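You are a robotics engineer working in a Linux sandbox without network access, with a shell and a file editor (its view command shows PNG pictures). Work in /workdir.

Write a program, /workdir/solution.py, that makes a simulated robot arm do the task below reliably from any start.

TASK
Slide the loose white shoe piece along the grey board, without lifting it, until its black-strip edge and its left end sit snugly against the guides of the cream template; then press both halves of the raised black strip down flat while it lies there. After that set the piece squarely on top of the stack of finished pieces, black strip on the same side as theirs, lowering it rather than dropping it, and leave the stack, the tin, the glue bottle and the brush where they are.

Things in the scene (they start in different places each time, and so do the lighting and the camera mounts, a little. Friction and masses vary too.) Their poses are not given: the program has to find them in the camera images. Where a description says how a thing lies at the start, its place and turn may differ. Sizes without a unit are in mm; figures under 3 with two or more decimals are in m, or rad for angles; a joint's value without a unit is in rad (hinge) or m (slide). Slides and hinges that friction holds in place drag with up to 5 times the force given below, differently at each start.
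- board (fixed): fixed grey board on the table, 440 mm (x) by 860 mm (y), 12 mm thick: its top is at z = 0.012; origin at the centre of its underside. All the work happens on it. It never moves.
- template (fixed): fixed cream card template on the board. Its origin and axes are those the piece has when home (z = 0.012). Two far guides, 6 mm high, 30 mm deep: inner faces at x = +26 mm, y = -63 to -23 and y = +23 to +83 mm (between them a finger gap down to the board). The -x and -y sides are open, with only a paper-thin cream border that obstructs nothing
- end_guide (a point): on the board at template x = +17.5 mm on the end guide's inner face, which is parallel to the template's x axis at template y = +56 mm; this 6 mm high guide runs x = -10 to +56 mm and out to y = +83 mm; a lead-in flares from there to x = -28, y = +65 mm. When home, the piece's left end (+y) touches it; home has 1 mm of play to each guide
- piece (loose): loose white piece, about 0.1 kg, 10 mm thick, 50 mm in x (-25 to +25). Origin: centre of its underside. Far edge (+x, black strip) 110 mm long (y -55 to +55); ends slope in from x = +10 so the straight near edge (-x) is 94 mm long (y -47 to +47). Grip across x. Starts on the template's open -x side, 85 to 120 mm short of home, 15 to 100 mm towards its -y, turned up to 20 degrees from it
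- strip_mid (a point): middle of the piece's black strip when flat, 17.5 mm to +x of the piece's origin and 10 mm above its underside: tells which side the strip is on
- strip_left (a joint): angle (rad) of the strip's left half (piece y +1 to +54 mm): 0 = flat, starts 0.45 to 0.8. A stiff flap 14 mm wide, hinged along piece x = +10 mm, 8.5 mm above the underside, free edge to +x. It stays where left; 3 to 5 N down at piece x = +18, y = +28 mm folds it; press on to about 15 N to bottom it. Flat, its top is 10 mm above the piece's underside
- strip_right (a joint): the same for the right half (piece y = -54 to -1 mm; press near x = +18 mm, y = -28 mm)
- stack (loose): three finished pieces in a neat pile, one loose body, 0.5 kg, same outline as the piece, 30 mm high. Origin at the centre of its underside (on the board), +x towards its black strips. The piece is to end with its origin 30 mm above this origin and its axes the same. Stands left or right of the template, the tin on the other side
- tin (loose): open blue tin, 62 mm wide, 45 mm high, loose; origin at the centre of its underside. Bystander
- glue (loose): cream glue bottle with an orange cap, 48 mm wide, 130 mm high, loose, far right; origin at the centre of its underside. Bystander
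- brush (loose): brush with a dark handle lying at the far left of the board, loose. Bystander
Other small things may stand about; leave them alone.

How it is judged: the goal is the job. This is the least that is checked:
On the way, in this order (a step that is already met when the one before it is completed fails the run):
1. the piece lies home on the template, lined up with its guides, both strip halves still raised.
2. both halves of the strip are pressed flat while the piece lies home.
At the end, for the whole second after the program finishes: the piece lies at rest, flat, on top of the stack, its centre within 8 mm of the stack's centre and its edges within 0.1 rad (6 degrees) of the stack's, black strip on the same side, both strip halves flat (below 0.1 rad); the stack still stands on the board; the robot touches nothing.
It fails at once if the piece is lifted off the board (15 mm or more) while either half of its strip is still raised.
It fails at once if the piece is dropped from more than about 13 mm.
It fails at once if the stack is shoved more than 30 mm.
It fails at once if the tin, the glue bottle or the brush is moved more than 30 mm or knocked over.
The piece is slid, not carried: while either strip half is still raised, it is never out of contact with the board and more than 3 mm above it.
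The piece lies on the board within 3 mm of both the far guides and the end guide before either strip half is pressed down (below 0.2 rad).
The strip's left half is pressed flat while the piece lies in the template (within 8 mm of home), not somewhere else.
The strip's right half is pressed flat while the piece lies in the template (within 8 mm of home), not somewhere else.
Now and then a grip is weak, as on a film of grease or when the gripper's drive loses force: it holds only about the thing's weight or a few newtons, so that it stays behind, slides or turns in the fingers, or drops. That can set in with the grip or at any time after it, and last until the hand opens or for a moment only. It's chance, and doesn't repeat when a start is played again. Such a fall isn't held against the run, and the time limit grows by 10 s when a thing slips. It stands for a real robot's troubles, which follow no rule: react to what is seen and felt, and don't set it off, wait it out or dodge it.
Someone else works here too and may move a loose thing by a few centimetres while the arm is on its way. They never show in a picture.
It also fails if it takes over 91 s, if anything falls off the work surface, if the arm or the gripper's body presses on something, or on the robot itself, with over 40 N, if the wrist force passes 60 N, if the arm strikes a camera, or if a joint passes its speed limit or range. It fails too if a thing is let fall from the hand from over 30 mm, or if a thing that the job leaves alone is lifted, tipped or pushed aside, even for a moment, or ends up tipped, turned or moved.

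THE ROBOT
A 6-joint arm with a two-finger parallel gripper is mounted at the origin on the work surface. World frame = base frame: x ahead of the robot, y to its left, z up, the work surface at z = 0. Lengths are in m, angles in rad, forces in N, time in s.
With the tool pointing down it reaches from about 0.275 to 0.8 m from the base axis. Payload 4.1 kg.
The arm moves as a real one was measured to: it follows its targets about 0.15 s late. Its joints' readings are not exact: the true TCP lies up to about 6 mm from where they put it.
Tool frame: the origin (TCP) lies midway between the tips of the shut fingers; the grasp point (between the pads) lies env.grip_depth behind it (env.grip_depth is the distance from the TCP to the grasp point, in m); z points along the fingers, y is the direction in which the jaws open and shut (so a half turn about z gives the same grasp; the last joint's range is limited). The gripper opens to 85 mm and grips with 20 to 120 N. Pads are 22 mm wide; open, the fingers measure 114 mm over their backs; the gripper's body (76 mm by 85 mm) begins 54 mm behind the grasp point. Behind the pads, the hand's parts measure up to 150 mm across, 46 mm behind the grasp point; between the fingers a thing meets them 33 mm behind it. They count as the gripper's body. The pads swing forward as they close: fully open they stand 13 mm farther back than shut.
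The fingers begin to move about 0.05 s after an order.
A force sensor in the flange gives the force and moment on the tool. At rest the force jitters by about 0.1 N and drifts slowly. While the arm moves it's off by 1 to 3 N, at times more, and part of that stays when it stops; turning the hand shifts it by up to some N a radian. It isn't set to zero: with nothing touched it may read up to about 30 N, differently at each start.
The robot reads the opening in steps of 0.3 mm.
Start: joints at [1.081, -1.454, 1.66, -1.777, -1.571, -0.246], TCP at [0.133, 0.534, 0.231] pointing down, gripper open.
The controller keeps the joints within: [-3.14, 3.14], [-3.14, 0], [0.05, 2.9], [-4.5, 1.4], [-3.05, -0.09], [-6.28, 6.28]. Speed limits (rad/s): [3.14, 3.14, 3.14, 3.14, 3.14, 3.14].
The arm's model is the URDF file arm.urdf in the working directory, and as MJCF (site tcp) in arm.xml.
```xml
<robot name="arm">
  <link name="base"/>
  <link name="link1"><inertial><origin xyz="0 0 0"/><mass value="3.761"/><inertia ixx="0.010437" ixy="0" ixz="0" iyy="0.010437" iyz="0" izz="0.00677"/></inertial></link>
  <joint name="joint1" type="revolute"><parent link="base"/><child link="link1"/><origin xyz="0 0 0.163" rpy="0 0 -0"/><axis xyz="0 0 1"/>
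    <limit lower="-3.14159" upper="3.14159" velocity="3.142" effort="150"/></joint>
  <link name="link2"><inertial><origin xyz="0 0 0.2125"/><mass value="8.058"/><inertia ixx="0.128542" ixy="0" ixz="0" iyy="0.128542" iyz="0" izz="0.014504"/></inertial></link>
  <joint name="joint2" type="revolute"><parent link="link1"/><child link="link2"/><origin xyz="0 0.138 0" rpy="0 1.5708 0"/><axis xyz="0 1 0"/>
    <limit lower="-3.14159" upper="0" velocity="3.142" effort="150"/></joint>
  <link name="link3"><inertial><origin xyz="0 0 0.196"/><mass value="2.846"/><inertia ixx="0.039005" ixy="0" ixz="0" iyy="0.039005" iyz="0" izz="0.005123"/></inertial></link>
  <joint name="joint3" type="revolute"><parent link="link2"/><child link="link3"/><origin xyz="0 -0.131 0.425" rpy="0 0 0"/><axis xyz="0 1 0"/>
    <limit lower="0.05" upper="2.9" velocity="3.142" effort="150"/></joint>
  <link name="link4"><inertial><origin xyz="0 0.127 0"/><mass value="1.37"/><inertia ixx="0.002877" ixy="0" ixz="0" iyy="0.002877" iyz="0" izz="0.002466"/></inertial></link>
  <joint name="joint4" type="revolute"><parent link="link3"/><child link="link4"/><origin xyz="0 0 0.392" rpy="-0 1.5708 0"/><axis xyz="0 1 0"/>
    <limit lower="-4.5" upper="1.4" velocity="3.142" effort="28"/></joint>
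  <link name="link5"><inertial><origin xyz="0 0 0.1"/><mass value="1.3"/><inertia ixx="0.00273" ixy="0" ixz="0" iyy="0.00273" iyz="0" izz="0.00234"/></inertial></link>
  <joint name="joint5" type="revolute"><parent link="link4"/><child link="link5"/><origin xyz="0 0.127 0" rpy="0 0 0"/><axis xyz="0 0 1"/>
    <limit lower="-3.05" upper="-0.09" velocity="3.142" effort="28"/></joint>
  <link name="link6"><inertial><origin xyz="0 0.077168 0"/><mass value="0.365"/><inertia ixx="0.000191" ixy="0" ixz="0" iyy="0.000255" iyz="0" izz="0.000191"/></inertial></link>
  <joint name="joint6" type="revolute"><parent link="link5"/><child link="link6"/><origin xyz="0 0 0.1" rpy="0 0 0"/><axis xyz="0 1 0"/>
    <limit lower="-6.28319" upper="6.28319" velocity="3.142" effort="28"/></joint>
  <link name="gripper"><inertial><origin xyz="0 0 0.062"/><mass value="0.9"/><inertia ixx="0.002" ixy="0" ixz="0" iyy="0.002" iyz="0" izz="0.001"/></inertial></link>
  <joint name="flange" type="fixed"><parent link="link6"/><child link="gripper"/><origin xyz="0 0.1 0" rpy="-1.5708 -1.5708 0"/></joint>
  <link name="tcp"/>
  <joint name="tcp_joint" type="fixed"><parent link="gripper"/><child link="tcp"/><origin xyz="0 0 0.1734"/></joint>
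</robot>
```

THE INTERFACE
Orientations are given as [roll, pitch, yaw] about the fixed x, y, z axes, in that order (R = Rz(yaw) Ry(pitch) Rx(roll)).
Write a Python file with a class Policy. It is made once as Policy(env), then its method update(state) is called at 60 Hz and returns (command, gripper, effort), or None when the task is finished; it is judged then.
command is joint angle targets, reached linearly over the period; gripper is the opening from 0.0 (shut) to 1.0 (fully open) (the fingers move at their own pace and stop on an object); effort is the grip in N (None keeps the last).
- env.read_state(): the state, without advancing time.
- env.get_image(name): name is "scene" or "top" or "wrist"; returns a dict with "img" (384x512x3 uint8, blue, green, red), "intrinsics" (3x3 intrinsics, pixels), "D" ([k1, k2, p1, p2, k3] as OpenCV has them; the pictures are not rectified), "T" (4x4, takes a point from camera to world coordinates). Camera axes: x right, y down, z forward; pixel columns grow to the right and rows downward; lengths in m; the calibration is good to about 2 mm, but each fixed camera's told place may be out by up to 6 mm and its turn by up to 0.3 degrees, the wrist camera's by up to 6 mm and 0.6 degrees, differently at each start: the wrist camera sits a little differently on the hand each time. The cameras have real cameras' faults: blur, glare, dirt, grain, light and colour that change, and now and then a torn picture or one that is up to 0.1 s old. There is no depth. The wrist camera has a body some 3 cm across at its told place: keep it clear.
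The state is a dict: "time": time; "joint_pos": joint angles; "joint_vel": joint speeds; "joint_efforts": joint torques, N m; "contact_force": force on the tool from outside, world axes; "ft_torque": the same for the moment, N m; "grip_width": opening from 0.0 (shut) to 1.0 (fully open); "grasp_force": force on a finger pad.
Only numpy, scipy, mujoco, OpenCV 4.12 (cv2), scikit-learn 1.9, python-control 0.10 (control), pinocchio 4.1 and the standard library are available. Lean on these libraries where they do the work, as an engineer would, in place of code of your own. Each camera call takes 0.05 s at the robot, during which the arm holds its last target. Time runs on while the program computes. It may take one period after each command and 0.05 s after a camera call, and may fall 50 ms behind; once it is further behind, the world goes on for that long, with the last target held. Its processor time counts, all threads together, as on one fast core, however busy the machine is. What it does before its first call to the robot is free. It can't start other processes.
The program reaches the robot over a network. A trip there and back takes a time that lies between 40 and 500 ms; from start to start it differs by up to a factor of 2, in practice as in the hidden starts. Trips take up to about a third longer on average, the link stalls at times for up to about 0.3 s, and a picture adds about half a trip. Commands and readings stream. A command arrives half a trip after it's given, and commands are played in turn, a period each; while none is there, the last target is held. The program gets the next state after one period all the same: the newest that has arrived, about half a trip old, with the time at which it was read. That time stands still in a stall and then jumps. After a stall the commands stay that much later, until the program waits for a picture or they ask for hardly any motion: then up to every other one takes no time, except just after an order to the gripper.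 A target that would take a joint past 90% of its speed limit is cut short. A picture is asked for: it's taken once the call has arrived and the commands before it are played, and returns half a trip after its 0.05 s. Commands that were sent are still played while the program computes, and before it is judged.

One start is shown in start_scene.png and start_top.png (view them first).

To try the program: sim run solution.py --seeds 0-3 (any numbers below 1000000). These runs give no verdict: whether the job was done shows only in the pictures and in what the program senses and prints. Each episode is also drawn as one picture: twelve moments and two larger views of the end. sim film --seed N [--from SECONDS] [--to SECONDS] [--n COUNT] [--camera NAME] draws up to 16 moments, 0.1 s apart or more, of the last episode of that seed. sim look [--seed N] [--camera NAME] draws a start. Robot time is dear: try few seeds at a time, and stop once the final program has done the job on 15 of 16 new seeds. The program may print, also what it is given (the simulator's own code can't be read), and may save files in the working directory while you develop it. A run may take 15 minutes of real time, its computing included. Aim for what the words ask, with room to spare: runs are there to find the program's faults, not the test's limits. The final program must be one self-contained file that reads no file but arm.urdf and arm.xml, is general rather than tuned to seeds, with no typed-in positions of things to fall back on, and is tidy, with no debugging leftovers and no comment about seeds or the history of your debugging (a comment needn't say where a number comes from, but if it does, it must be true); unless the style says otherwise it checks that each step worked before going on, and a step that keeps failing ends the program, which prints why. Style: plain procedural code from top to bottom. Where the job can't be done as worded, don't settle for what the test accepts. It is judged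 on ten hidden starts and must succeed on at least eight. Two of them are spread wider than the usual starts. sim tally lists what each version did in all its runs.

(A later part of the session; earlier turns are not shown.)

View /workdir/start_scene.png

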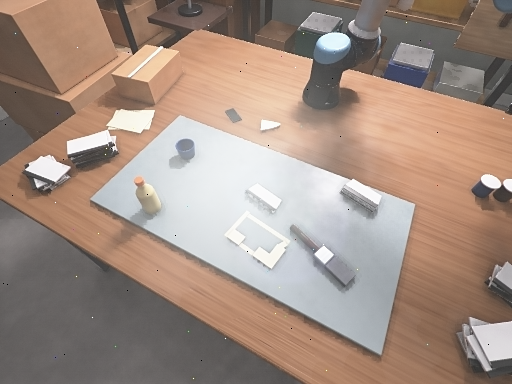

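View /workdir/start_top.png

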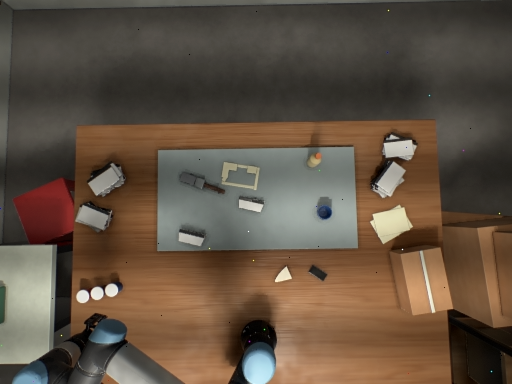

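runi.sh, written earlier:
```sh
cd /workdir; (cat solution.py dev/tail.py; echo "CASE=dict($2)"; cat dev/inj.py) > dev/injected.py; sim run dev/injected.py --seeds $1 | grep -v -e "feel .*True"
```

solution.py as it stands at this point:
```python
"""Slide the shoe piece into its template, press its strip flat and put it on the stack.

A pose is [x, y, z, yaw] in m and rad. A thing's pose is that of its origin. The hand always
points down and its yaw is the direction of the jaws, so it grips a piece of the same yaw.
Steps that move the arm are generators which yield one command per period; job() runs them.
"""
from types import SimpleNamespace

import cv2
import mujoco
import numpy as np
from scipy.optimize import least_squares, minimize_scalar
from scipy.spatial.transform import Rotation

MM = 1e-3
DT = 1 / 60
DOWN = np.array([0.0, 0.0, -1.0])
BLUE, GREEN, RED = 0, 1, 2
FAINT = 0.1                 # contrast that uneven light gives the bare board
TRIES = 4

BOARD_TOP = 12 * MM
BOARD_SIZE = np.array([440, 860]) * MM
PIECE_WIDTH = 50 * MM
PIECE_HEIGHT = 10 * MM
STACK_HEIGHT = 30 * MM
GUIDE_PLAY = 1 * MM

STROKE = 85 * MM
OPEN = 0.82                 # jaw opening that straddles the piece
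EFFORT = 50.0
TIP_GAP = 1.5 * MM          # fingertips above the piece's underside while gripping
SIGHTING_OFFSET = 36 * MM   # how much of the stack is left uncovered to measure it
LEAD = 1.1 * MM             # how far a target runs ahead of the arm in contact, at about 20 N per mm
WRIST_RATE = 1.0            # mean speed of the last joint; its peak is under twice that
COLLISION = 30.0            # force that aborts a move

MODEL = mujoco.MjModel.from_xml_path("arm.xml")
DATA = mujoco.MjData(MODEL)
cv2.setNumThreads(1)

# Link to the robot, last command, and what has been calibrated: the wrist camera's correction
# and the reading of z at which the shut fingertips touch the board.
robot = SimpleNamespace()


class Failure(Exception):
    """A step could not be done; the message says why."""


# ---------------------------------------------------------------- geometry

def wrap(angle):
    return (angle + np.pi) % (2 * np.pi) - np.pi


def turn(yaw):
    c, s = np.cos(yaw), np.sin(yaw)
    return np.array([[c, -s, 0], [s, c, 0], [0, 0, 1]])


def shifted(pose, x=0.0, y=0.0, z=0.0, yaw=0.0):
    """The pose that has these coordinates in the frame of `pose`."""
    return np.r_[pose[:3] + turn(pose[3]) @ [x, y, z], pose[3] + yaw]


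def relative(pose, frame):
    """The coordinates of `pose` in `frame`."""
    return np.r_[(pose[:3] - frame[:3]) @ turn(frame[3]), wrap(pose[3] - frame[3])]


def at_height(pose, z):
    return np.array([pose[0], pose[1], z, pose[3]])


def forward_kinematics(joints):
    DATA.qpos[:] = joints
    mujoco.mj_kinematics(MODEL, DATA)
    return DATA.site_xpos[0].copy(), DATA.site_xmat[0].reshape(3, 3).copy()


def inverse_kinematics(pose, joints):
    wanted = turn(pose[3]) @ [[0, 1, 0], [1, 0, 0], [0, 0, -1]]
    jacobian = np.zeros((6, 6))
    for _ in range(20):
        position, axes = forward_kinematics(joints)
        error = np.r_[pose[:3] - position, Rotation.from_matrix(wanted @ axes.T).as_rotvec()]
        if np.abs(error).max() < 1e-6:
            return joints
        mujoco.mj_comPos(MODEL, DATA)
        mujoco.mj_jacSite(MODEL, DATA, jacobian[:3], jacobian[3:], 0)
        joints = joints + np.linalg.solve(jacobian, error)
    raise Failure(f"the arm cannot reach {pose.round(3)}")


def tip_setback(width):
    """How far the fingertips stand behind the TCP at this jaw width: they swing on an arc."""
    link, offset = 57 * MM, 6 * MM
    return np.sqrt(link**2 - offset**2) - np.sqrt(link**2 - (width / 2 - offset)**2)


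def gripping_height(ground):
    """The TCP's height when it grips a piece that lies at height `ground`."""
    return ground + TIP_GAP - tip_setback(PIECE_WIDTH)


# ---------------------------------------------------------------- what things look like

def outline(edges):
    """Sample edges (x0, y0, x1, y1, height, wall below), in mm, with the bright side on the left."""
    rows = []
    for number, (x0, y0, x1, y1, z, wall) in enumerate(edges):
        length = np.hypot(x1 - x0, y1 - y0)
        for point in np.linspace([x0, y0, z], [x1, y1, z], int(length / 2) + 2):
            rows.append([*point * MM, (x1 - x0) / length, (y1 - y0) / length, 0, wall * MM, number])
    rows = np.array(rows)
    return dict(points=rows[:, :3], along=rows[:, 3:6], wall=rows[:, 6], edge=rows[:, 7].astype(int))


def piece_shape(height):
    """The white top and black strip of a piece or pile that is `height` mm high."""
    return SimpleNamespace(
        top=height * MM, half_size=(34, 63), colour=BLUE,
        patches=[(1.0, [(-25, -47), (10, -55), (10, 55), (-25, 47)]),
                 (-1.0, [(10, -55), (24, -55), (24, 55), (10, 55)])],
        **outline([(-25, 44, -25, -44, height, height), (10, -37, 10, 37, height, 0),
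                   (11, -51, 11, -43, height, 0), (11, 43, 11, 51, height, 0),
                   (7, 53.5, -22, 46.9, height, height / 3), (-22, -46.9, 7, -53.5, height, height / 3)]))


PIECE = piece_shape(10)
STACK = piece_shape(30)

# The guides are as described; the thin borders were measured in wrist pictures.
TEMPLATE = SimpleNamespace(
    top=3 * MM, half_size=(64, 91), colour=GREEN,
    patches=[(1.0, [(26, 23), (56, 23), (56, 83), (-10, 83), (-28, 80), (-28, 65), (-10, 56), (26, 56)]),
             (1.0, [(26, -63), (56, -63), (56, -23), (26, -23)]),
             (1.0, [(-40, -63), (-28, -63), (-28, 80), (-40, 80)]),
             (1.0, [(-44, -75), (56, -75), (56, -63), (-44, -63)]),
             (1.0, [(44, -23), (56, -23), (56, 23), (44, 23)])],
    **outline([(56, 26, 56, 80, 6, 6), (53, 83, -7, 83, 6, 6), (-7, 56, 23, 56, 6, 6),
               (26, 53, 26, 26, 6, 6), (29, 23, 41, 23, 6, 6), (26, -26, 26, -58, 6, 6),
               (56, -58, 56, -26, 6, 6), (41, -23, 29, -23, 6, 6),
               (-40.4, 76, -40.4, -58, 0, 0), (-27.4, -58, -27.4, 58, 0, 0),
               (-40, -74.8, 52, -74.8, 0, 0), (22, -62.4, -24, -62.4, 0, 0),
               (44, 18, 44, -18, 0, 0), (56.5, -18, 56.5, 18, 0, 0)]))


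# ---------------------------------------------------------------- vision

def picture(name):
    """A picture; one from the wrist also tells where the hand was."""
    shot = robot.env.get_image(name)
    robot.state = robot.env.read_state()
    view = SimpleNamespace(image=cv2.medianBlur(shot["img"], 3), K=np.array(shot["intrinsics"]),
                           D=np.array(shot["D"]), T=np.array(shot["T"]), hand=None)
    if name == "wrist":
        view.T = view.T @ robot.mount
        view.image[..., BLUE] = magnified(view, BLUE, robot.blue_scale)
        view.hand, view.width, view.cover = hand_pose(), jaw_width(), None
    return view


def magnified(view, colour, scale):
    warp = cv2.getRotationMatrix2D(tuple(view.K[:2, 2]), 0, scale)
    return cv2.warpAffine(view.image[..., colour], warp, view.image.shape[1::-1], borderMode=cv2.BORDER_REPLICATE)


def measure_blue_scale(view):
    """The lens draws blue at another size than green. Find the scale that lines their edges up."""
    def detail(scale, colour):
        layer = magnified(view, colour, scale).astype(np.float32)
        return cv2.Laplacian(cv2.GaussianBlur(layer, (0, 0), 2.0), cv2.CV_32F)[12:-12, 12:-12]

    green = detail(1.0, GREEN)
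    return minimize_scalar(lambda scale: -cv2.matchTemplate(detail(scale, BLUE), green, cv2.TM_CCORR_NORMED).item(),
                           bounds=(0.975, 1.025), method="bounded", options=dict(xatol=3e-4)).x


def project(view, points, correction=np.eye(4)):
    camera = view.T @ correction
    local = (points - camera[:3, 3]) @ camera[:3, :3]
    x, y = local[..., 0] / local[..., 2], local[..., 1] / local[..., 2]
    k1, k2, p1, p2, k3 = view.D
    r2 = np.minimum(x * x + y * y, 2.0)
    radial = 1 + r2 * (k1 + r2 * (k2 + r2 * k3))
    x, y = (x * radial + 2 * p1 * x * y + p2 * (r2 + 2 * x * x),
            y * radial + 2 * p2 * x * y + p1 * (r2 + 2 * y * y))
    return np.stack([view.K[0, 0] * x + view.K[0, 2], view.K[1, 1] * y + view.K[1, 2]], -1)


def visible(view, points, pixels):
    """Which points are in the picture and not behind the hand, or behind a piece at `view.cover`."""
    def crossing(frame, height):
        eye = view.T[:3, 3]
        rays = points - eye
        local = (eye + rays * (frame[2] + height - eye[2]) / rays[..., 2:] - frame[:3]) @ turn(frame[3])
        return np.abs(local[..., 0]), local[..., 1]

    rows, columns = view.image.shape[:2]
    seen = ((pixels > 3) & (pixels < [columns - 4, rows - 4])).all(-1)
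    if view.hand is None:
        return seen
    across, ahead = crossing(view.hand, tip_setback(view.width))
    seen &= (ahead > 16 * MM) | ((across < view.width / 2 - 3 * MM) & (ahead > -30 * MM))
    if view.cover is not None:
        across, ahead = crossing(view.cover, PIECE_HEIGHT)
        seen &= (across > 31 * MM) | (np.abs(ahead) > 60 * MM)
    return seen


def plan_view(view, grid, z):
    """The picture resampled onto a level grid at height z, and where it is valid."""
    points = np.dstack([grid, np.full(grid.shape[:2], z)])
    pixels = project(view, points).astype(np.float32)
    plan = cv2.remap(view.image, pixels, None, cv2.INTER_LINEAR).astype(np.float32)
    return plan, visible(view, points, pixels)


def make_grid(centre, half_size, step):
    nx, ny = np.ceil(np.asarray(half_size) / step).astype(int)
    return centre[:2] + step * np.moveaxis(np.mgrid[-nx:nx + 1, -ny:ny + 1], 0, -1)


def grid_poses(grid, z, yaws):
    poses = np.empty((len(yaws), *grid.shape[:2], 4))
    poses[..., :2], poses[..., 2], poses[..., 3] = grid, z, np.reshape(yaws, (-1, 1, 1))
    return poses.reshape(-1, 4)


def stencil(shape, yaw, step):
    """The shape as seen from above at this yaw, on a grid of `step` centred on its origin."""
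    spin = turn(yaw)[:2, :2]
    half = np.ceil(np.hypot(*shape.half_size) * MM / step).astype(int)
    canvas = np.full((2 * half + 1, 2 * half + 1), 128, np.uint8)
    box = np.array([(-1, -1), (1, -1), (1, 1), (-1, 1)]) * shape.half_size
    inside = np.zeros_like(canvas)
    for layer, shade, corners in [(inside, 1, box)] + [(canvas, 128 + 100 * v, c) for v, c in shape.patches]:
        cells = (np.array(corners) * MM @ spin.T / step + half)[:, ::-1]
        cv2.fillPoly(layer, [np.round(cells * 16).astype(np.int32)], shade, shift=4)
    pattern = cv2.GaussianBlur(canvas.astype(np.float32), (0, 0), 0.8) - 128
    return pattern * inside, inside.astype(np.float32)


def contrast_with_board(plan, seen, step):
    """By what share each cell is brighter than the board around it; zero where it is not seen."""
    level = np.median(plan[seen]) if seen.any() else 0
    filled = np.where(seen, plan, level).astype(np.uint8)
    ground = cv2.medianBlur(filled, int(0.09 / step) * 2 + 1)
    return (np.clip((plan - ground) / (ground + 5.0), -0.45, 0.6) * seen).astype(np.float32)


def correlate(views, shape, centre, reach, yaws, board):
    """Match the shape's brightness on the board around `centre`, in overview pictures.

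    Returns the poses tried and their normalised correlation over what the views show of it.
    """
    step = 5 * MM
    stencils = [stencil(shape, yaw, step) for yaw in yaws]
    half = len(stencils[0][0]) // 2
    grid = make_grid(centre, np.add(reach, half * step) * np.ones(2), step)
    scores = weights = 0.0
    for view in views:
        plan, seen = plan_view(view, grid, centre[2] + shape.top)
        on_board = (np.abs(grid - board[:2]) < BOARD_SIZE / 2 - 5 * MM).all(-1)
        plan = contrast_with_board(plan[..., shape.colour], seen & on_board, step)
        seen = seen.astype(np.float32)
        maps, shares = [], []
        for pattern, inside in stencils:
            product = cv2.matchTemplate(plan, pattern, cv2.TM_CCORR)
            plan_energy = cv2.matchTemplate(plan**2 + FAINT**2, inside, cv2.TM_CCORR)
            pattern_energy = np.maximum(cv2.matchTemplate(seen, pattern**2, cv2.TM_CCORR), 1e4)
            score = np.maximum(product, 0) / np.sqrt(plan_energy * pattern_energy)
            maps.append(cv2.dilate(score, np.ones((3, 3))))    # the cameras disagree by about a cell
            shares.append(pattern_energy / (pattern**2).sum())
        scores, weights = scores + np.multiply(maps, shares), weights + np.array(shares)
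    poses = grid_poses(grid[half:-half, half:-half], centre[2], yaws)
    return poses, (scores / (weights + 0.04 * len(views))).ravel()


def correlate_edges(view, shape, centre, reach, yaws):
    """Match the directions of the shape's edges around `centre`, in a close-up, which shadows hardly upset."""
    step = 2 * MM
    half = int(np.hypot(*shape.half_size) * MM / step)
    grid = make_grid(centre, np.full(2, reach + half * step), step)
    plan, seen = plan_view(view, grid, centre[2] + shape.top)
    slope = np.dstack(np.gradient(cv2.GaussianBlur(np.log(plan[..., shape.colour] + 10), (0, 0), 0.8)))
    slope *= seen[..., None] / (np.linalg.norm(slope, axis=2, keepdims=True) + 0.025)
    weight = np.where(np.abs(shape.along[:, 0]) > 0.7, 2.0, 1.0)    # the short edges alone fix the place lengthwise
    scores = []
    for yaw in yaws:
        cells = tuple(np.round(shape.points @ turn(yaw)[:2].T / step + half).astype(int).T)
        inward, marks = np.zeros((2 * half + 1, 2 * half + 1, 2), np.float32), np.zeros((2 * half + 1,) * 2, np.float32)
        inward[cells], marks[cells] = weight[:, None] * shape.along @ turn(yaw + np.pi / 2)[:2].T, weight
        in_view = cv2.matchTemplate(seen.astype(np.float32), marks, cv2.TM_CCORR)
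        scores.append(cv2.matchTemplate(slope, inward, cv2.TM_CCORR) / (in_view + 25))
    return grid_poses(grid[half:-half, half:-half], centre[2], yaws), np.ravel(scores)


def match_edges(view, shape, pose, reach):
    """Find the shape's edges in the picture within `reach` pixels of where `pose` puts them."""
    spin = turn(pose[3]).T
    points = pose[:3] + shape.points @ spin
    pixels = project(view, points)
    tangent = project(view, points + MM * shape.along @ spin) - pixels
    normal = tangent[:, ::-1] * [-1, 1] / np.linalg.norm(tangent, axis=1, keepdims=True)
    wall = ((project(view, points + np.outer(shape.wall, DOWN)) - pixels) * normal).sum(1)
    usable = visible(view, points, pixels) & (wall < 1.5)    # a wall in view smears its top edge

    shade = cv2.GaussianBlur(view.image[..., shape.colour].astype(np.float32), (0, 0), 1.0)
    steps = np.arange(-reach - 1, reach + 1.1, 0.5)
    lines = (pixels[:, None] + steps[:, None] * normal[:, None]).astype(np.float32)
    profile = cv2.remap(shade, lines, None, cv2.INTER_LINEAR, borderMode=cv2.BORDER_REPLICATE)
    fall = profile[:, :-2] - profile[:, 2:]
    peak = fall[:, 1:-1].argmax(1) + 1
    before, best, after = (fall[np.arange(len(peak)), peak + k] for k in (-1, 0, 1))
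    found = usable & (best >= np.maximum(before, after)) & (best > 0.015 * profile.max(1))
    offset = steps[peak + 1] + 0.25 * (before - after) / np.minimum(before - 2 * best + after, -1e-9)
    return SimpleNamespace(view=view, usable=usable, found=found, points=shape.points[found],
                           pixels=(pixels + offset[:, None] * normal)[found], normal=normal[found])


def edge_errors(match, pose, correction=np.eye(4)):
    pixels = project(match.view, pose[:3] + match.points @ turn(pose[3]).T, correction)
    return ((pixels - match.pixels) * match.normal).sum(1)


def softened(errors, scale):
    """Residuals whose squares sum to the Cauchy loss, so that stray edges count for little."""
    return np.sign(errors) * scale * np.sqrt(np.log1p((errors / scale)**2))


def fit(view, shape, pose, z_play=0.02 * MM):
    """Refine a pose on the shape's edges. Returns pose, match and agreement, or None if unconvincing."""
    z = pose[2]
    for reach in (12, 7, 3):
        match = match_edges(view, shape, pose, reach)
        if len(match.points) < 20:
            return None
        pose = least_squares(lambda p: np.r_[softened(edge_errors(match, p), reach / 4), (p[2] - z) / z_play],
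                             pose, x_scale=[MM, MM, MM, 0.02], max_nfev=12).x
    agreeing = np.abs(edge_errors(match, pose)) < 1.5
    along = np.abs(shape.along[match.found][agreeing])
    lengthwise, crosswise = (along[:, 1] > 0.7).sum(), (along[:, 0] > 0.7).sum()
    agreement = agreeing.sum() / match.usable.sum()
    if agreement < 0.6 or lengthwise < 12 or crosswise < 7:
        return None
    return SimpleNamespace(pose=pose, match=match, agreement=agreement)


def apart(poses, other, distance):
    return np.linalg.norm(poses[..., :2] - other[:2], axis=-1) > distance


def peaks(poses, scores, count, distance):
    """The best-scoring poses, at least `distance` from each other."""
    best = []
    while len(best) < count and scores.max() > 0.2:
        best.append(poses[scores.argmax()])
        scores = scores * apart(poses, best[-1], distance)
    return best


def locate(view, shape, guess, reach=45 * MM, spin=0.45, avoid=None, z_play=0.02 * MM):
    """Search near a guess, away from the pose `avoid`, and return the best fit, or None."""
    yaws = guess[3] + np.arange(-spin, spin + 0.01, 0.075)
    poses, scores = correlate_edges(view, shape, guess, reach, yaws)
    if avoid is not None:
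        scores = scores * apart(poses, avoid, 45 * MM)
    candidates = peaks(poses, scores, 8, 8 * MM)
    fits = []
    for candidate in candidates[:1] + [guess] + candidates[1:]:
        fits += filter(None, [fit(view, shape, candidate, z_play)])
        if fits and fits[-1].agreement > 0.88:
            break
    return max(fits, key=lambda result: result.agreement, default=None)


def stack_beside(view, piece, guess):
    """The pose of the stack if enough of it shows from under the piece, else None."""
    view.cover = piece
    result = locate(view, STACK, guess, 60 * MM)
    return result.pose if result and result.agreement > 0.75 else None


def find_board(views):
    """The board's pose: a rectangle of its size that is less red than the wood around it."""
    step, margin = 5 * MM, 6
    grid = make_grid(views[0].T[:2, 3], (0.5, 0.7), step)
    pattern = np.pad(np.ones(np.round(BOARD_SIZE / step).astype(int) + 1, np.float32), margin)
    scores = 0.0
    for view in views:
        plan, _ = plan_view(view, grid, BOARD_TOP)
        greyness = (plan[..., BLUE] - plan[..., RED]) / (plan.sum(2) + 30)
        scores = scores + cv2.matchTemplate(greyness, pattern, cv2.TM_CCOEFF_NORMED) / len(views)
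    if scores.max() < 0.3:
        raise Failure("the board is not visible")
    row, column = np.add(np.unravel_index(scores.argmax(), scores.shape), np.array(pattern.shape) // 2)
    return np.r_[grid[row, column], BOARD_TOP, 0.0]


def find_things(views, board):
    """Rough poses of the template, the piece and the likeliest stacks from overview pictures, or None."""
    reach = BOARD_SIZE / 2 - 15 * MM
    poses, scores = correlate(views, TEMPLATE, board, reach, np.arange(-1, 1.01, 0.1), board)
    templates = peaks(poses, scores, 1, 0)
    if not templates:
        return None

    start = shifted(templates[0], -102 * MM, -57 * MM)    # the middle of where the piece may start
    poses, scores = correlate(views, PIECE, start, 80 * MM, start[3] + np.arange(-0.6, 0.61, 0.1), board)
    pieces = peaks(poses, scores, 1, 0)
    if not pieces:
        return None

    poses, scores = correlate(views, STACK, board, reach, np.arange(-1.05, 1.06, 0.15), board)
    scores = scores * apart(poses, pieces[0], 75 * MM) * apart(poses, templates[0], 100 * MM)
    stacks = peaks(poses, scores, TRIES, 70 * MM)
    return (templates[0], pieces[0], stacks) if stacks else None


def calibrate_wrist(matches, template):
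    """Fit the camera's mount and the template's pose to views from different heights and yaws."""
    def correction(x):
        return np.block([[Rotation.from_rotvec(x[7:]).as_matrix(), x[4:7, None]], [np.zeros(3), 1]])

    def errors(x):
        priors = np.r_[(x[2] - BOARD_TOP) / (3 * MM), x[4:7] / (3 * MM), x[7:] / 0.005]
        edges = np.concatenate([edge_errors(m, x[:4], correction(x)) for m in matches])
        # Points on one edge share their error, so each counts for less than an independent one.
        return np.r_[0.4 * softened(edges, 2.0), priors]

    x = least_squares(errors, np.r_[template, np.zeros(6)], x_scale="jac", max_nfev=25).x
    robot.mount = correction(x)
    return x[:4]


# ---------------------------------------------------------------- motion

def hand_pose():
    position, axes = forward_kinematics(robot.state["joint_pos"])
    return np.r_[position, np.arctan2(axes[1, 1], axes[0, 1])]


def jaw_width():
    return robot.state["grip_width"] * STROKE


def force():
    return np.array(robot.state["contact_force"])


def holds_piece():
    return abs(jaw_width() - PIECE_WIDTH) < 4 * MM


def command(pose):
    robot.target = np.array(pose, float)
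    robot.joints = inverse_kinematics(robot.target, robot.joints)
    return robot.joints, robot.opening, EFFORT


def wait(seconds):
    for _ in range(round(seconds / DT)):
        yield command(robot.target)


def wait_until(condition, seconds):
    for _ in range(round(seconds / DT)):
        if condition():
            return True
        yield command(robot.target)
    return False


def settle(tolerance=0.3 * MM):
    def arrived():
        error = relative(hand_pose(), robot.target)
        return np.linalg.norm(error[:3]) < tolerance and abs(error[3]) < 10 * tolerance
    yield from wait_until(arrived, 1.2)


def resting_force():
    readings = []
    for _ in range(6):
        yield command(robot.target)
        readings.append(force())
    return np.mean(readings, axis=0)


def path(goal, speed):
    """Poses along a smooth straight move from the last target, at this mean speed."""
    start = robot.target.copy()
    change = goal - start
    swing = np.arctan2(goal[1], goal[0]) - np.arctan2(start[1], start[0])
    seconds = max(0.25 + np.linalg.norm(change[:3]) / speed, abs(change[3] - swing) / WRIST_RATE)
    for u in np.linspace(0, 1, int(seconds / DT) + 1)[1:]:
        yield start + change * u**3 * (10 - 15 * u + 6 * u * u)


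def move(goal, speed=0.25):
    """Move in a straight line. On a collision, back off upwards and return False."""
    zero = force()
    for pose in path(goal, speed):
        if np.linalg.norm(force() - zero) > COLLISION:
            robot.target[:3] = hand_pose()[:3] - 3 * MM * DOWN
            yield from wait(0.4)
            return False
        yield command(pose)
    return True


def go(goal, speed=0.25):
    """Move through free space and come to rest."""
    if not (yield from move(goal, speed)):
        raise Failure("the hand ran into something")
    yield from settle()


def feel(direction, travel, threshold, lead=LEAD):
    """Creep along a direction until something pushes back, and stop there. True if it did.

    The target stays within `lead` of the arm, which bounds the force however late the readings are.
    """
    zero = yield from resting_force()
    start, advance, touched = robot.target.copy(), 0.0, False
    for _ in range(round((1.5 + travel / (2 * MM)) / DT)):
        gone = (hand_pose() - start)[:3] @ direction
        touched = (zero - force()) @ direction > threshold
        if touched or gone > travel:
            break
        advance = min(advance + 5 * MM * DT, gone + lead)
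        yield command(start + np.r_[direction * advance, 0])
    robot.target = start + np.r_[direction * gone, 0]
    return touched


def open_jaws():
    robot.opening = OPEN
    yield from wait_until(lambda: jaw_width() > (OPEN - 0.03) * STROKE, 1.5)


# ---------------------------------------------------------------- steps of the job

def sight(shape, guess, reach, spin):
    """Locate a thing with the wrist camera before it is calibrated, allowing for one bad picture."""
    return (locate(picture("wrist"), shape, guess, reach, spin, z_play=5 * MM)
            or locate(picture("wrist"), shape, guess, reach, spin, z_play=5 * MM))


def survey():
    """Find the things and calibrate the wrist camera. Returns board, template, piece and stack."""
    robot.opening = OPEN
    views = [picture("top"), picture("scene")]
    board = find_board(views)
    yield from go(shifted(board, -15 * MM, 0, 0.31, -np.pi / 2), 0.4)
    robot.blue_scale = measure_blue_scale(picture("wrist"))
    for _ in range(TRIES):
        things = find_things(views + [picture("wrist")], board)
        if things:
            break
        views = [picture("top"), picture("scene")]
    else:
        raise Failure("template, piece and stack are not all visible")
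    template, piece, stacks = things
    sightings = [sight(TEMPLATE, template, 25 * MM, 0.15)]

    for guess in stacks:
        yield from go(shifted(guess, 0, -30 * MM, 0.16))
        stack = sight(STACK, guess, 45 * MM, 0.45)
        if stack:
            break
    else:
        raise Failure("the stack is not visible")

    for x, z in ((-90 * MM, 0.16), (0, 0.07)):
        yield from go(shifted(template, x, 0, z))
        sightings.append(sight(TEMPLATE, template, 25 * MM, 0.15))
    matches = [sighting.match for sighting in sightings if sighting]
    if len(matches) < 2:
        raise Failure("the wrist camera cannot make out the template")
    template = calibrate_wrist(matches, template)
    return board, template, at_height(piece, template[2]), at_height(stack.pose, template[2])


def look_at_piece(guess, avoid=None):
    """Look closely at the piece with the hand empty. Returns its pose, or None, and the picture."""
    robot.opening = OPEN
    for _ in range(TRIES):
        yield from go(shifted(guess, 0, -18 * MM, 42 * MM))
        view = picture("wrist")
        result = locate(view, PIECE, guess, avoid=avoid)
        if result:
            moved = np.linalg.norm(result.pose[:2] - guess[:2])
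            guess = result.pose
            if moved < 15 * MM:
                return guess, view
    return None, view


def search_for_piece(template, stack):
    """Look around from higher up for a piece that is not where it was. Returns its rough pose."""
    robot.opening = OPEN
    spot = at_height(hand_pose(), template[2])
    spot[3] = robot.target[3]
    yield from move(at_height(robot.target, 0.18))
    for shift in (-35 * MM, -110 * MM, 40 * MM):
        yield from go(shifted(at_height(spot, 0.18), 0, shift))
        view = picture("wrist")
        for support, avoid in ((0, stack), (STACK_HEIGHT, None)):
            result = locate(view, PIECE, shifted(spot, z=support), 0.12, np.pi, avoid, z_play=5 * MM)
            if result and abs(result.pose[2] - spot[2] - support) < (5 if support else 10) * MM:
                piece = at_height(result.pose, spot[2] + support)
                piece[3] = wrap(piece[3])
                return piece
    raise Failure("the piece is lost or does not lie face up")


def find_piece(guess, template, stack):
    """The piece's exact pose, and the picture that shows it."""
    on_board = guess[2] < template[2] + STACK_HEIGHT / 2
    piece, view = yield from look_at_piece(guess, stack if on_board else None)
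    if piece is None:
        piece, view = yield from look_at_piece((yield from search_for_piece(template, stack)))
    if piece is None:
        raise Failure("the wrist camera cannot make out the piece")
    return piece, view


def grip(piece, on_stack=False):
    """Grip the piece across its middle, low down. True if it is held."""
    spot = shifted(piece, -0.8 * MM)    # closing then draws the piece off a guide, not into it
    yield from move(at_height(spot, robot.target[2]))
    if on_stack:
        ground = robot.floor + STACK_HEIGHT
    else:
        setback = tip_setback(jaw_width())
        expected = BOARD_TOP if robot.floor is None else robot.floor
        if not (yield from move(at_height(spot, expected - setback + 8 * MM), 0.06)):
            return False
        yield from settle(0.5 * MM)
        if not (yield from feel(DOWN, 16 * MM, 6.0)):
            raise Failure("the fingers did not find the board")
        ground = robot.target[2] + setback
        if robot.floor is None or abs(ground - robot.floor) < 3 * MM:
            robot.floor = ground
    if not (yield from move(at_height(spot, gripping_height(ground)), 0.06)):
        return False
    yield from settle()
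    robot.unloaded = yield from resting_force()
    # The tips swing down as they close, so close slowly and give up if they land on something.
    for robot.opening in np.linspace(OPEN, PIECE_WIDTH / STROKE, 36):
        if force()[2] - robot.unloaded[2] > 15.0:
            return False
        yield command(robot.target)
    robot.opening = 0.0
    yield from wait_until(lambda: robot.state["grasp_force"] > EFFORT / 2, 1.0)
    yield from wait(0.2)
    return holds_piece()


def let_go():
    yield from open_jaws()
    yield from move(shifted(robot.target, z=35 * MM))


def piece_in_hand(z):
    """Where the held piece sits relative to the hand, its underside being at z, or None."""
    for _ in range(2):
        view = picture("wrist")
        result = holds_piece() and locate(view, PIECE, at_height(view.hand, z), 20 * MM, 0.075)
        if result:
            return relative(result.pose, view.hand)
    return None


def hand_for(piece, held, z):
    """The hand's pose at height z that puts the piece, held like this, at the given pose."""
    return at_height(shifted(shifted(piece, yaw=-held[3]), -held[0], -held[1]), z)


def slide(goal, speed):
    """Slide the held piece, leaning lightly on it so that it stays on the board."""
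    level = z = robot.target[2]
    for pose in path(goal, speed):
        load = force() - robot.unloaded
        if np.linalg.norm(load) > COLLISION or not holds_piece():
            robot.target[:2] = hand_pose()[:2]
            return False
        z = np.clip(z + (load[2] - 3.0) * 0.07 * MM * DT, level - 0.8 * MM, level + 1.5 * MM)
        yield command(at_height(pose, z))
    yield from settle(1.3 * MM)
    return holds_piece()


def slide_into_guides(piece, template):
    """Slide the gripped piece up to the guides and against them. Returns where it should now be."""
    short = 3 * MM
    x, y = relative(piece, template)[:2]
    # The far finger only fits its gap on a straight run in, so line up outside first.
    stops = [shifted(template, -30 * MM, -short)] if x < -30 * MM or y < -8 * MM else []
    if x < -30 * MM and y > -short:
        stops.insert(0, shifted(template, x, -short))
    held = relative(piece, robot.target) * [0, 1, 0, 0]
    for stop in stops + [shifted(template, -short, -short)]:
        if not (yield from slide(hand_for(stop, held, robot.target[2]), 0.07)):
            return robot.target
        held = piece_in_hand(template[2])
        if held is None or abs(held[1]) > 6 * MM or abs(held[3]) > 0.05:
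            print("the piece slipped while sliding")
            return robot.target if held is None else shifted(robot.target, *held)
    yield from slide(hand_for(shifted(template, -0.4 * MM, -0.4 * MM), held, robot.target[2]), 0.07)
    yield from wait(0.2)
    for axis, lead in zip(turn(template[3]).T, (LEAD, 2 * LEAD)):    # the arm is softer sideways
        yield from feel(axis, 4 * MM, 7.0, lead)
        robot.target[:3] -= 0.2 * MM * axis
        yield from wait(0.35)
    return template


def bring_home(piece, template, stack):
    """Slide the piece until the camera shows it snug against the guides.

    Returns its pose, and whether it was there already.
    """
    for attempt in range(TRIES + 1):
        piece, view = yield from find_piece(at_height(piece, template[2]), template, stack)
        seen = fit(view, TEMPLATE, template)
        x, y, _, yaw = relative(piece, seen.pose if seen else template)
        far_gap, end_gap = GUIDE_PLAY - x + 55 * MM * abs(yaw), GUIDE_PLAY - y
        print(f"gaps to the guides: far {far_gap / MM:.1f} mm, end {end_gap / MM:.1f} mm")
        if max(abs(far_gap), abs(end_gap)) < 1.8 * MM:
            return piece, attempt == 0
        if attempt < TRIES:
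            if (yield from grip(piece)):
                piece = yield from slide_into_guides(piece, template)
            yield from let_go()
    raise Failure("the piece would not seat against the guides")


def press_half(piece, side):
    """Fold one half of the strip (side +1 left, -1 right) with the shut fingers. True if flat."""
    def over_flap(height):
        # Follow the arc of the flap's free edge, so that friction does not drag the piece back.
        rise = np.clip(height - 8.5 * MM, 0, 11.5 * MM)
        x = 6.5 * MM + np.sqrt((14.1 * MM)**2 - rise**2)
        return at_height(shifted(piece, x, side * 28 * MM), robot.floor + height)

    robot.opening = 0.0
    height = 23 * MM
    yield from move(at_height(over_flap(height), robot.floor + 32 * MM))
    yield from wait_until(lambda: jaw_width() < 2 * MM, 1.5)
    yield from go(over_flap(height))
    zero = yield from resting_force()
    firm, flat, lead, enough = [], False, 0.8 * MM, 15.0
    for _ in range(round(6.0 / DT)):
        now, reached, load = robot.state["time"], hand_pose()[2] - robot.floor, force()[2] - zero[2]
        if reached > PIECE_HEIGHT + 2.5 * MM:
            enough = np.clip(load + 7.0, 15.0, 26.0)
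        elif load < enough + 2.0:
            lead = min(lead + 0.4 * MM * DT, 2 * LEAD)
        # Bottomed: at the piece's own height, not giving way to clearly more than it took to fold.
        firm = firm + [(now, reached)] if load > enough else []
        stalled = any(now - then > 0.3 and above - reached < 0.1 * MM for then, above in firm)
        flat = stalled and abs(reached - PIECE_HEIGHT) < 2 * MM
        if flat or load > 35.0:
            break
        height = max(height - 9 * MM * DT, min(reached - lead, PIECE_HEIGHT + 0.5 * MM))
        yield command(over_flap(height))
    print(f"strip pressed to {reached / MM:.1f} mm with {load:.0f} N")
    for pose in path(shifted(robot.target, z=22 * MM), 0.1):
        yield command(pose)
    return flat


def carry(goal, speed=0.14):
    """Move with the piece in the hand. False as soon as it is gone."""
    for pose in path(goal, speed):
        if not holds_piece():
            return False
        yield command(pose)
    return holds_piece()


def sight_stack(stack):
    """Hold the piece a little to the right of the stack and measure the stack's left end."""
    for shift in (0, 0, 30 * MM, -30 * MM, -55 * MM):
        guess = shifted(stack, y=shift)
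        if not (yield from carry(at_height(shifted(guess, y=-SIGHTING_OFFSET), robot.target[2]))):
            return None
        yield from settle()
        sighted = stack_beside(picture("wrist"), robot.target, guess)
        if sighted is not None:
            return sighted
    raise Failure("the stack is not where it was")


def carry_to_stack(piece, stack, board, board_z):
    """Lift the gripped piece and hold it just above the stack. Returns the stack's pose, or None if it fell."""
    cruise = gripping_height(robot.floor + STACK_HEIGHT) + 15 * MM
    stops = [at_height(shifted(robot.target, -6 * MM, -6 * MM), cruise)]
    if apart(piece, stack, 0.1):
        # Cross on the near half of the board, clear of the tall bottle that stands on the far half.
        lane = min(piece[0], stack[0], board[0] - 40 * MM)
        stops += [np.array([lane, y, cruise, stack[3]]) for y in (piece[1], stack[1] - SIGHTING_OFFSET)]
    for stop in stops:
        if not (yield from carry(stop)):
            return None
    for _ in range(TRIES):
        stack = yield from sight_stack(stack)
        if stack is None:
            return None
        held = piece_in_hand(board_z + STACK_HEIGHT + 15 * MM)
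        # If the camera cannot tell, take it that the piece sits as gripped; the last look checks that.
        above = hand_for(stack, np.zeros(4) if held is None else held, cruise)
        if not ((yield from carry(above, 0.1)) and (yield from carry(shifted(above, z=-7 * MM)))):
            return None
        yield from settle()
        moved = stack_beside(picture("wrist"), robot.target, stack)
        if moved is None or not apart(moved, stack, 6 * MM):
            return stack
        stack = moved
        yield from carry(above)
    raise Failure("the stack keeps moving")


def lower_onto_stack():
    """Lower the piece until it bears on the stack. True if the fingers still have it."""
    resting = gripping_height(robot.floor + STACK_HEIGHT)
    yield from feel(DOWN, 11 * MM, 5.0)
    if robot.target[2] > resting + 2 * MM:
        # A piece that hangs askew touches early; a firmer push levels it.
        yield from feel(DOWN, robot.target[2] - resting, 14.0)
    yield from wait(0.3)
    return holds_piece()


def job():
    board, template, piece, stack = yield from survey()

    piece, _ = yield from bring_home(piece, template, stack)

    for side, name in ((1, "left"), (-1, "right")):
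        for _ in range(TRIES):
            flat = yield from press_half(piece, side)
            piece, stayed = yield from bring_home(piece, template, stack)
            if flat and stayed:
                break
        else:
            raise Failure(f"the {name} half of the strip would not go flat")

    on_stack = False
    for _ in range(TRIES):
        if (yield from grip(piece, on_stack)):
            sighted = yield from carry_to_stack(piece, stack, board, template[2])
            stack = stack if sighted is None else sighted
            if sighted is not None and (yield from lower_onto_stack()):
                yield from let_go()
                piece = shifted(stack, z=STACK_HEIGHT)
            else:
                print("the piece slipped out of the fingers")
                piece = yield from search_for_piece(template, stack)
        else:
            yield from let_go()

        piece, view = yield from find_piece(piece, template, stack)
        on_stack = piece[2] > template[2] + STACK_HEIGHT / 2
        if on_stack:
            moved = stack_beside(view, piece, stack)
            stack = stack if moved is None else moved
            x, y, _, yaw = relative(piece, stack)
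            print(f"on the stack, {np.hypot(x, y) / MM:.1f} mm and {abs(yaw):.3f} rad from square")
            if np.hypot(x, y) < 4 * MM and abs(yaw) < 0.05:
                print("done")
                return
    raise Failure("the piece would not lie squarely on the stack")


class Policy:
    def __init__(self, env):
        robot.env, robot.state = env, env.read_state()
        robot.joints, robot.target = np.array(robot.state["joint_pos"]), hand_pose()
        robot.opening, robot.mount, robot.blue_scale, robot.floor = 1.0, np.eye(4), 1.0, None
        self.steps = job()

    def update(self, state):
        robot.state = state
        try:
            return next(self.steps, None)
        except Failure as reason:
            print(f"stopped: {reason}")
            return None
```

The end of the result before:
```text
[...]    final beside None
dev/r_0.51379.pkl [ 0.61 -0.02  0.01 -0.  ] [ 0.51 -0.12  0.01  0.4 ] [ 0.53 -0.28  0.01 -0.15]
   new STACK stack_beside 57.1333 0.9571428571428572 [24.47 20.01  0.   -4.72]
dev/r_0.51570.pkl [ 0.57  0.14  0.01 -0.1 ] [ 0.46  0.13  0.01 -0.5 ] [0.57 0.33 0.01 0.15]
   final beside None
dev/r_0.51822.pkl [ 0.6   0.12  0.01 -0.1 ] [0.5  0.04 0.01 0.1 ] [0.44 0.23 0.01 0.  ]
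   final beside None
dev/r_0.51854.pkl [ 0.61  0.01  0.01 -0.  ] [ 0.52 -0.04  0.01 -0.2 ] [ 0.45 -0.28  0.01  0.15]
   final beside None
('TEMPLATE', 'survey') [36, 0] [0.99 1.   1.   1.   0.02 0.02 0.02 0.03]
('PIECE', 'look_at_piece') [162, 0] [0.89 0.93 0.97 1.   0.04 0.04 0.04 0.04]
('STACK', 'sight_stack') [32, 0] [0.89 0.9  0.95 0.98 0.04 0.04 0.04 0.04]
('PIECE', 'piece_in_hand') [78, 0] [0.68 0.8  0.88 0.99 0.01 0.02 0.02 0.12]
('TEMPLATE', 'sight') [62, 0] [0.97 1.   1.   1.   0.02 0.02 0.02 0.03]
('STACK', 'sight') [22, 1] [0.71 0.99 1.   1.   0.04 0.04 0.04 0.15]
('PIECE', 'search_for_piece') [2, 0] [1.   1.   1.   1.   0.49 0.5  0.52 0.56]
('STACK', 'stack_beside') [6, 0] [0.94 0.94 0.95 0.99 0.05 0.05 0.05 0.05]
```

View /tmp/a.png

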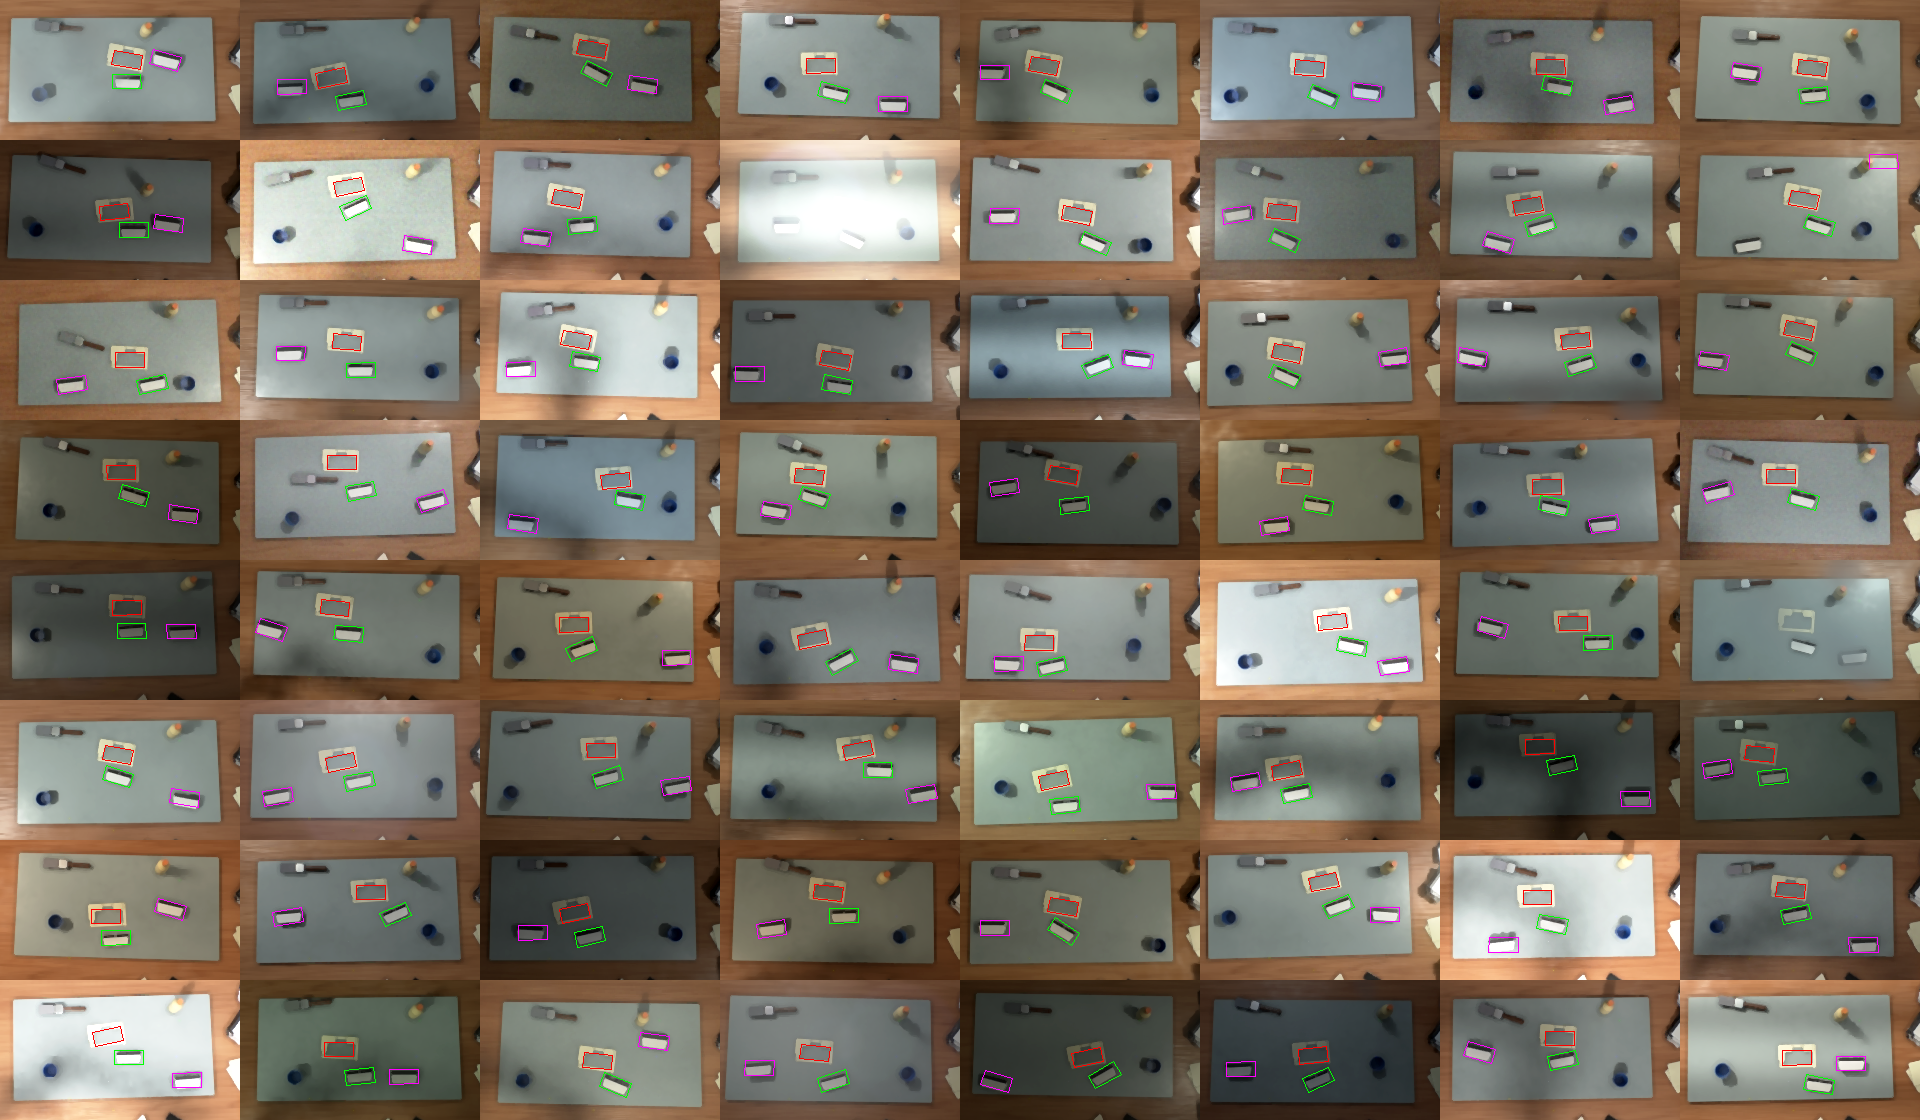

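```bash
cd /workdir; python - <<'E'
s=open('solution.py').read()
def rep(a,b):
    global s
    assert s.count(a)==1,a
    s=s.replace(a,b)
rep("lengthwise < 12","lengthwise < 8")
rep("colour=BLUE","overview_colour=BLUE, colour=BLUE")
rep("colour=GREEN","overview_colour=RED, colour=GREEN")
rep("contrast_with_board(plan[..., shape.colour]","contrast_with_board(plan[..., shape.overview_colour]")
open('solution.py','w').write(s)
E
python dev/reg.py | grep -v "^dev"; sh dev/runi.sh 14 "loose=1,drop=0.45,stack=(0.02,0.035)";  sh dev/runi.sh 21 "late=(0,0.03),drop=0.15"; sh dev/runi.sh 24 "drop=4.6,stack=(0,-0.03)"
```

```text
   new STACK sight_stack 38.8333 0.9545454545454546 [ 0.47  2.96  0.   32.37]
   new STACK sight_stack 39.2667 0.9545454545454546 [ 0.38  2.92  0.   29.25]
   new PIECE piece_in_hand 33.6083 0.8805970149253731 [ 0.23  0.25 -0.   -1.55]
   new PIECE piece_in_hand 33.6083 0.8805970149253731 [ 0.24  0.36 -0.   -1.73]
   final beside None
   final beside None
   final beside None
   new STACK sight_stack 39.475 0.975 [-2.78 -0.57  0.    1.24]
   new STACK sight_stack 39.8917 0.95 [-2.7  -0.55  0.    2.18]
   final beside None
   final beside None
   new PIECE piece_in_hand 37.15 0.9552238805970149 [ 0.46  0.67 -0.   -2.76]
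   new PIECE piece_in_hand 37.15 0.9701492537313433 [ 0.45  0.66 -0.   -1.94]
   final beside None
   final beside None
   final beside None
   new STACK sight 8.1 0.7131782945736435 [ -3.67  -2.77  10.09 -76.37]
    STACK sight 8.1 0.003366203721814525
   final beside None
   new STACK stack_beside 53.3667 0.9615384615384616 [ 22.41  20.06   0.   -32.3 ]
   new STACK stack_beside 57.1333 0.9571428571428572 [24.47 20.01  0.   -4.72]
   final beside None
   final beside None
   final beside None
('TEMPLATE', 'survey') [36, 0] [0.99 1.   1.   1.   0.02 0.02 0.03 0.03]
('PIECE', 'look_at_piece') [162, 0] [0.89 0.93 0.97 1.   0.04 0.04 0.04 0.05]
('STACK', 'sight_stack') [32, 0] [0.89 0.9  0.95 0.98 0.04 0.04 0.04 0.04]
('PIECE', 'piece_in_hand') [78, 0] [0.68 0.8  0.88 0.99 0.01 0.02 0.02 0.12]
('TEMPLATE', 'sight') [62, 0] [0.96 1.   1.   1.   0.02 0.02 0.02 0.03]
('STACK', 'sight') [22, 1] [0.71 0.99 1.   1.   0.04 0.04 0.04 0.15]
('PIECE', 'search_for_piece') [2, 0] [1.   1.   1.   1.   0.52 0.53 0.56 0.6 ]
('STACK', 'stack_beside') [8, 0] [0.92 0.92 0.95 0.97 0.05 0.05 0.05 0.06]
seed 14: ran (83.37 s, 2.51 s of it while the program computed)
  peaks (forces smoothed over 0.04 s; joint_speed as a share of its limit): {'wrist_N': 24.45, 'joint_speed': 0.45}
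  printed:
      9.8 gaps to the guides: far 106.4 mm, end 54.4 mm
     16.8   held [  1.1  -3.    1.2 -64.9]
     16.8 the piece slipped while sliding
     18.5 gaps to the guides: far 34.4 mm, end 7.3 mm
     25.7   held [ 1.5  0.2 -0.1  9.4]
     30.6 gaps to the guides: far 1.1 mm, end -0.5 mm
     34.9 strip pressed to 10.2 mm with 20 N
     36.5 gaps to the guides: far -0.2 mm, end -0.2 mm
     40.4 strip pressed to 10.2 mm with 20 N
     41.9 gaps to the guides: far -0.1 mm, end -0.2 mm
     48.2 the piece slipped out of the fingers
     58.8 INJ drop
     59.0 the piece slipped out of the fingers
     75.5   held [ 1.2  0.6  0.3 -2.1]
     81.7 on the stack, 0.5 mm and 0.001 rad from square
     81.7 done
    key 0.51257 floor 0.015573981799179966 [-1.4 -2.   1.8]
seed 14 drawn, picture: /workdir/pics/film_27_14.png
1 run
seed 21: ran (64.62 s, 1.65 s of it while the program computed)
  peaks (forces smoothed over 0.04 s; joint_speed as a share of its limit): {'wrist_N': 30.13, 'joint_speed': 0.58}
  printed:
     12.3 gaps to the guides: far 113.7 mm, end 17.1 mm
     19.1   held [ 0.3 -0.6  1.8 -0.9]
     20.3   held [ 0.3 -0.5  1.9 -2.2]
     25.4 gaps to the guides: far 0.1 mm, end -0.4 mm
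     28.9 strip pressed to 11.0 mm with 20 N
     30.5 gaps to the guides: far -0.1 mm, end -0.5 mm
     34.1 strip pressed to 10.8 mm with 20 N
     35.6 gaps to the guides: far 0.0 mm, end -0.5 mm
     41.6 INJ drop
     41.8 the piece slipped out of the fingers
     56.8 INJ late
     57.1   held [ 0.5  0.2  0.8 -3.9]
     63.0 on the stack, 0.5 mm and 0.001 rad from square
     63.0 done
    key 0.51326 floor 0.01556289149594723 [0.3 1.6 3.4]
seed 21 drawn, picture: /workdir/pics/film_28_21.png
1 run
seed 24: ran (63.42 s, 1.59 s of it while the program computed)
  peaks (forces smoothed over 0.04 s; joint_speed as a share of its limit): {'wrist_N': 24.14, 'joint_speed': 0.59}
  printed:
     10.5 gaps to the guides: far 116.4 mm, end 51.5 mm
     16.9   held [-0.3  0.4 -0.8 11.2]
     17.8   held [-0.3  0.6 -1.   9.8]
     22.8 gaps to the guides: far 0.1 mm, end -0.7 mm
     26.4 strip pressed to 10.9 mm with 18 N
     28.0 gaps to the guides: far -0.5 mm, end -0.6 mm
     31.6 strip pressed to 10.9 mm with 18 N
     32.9 gaps to the guides: far -0.5 mm, end -0.4 mm
     42.9 INJ drop
     43.3 the piece slipped out of the fingers
     56.6   held [-0.3  1.4 -0.1  0.9]
     61.9 on the stack, 0.5 mm and 0.000 rad from square
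     61.9 done
    key 0.50343 floor 0.015714619403977538 [2.6 3.2 3. ]
seed 24 drawn, picture: /workdir/pics/film_29_24.png
1 run
```

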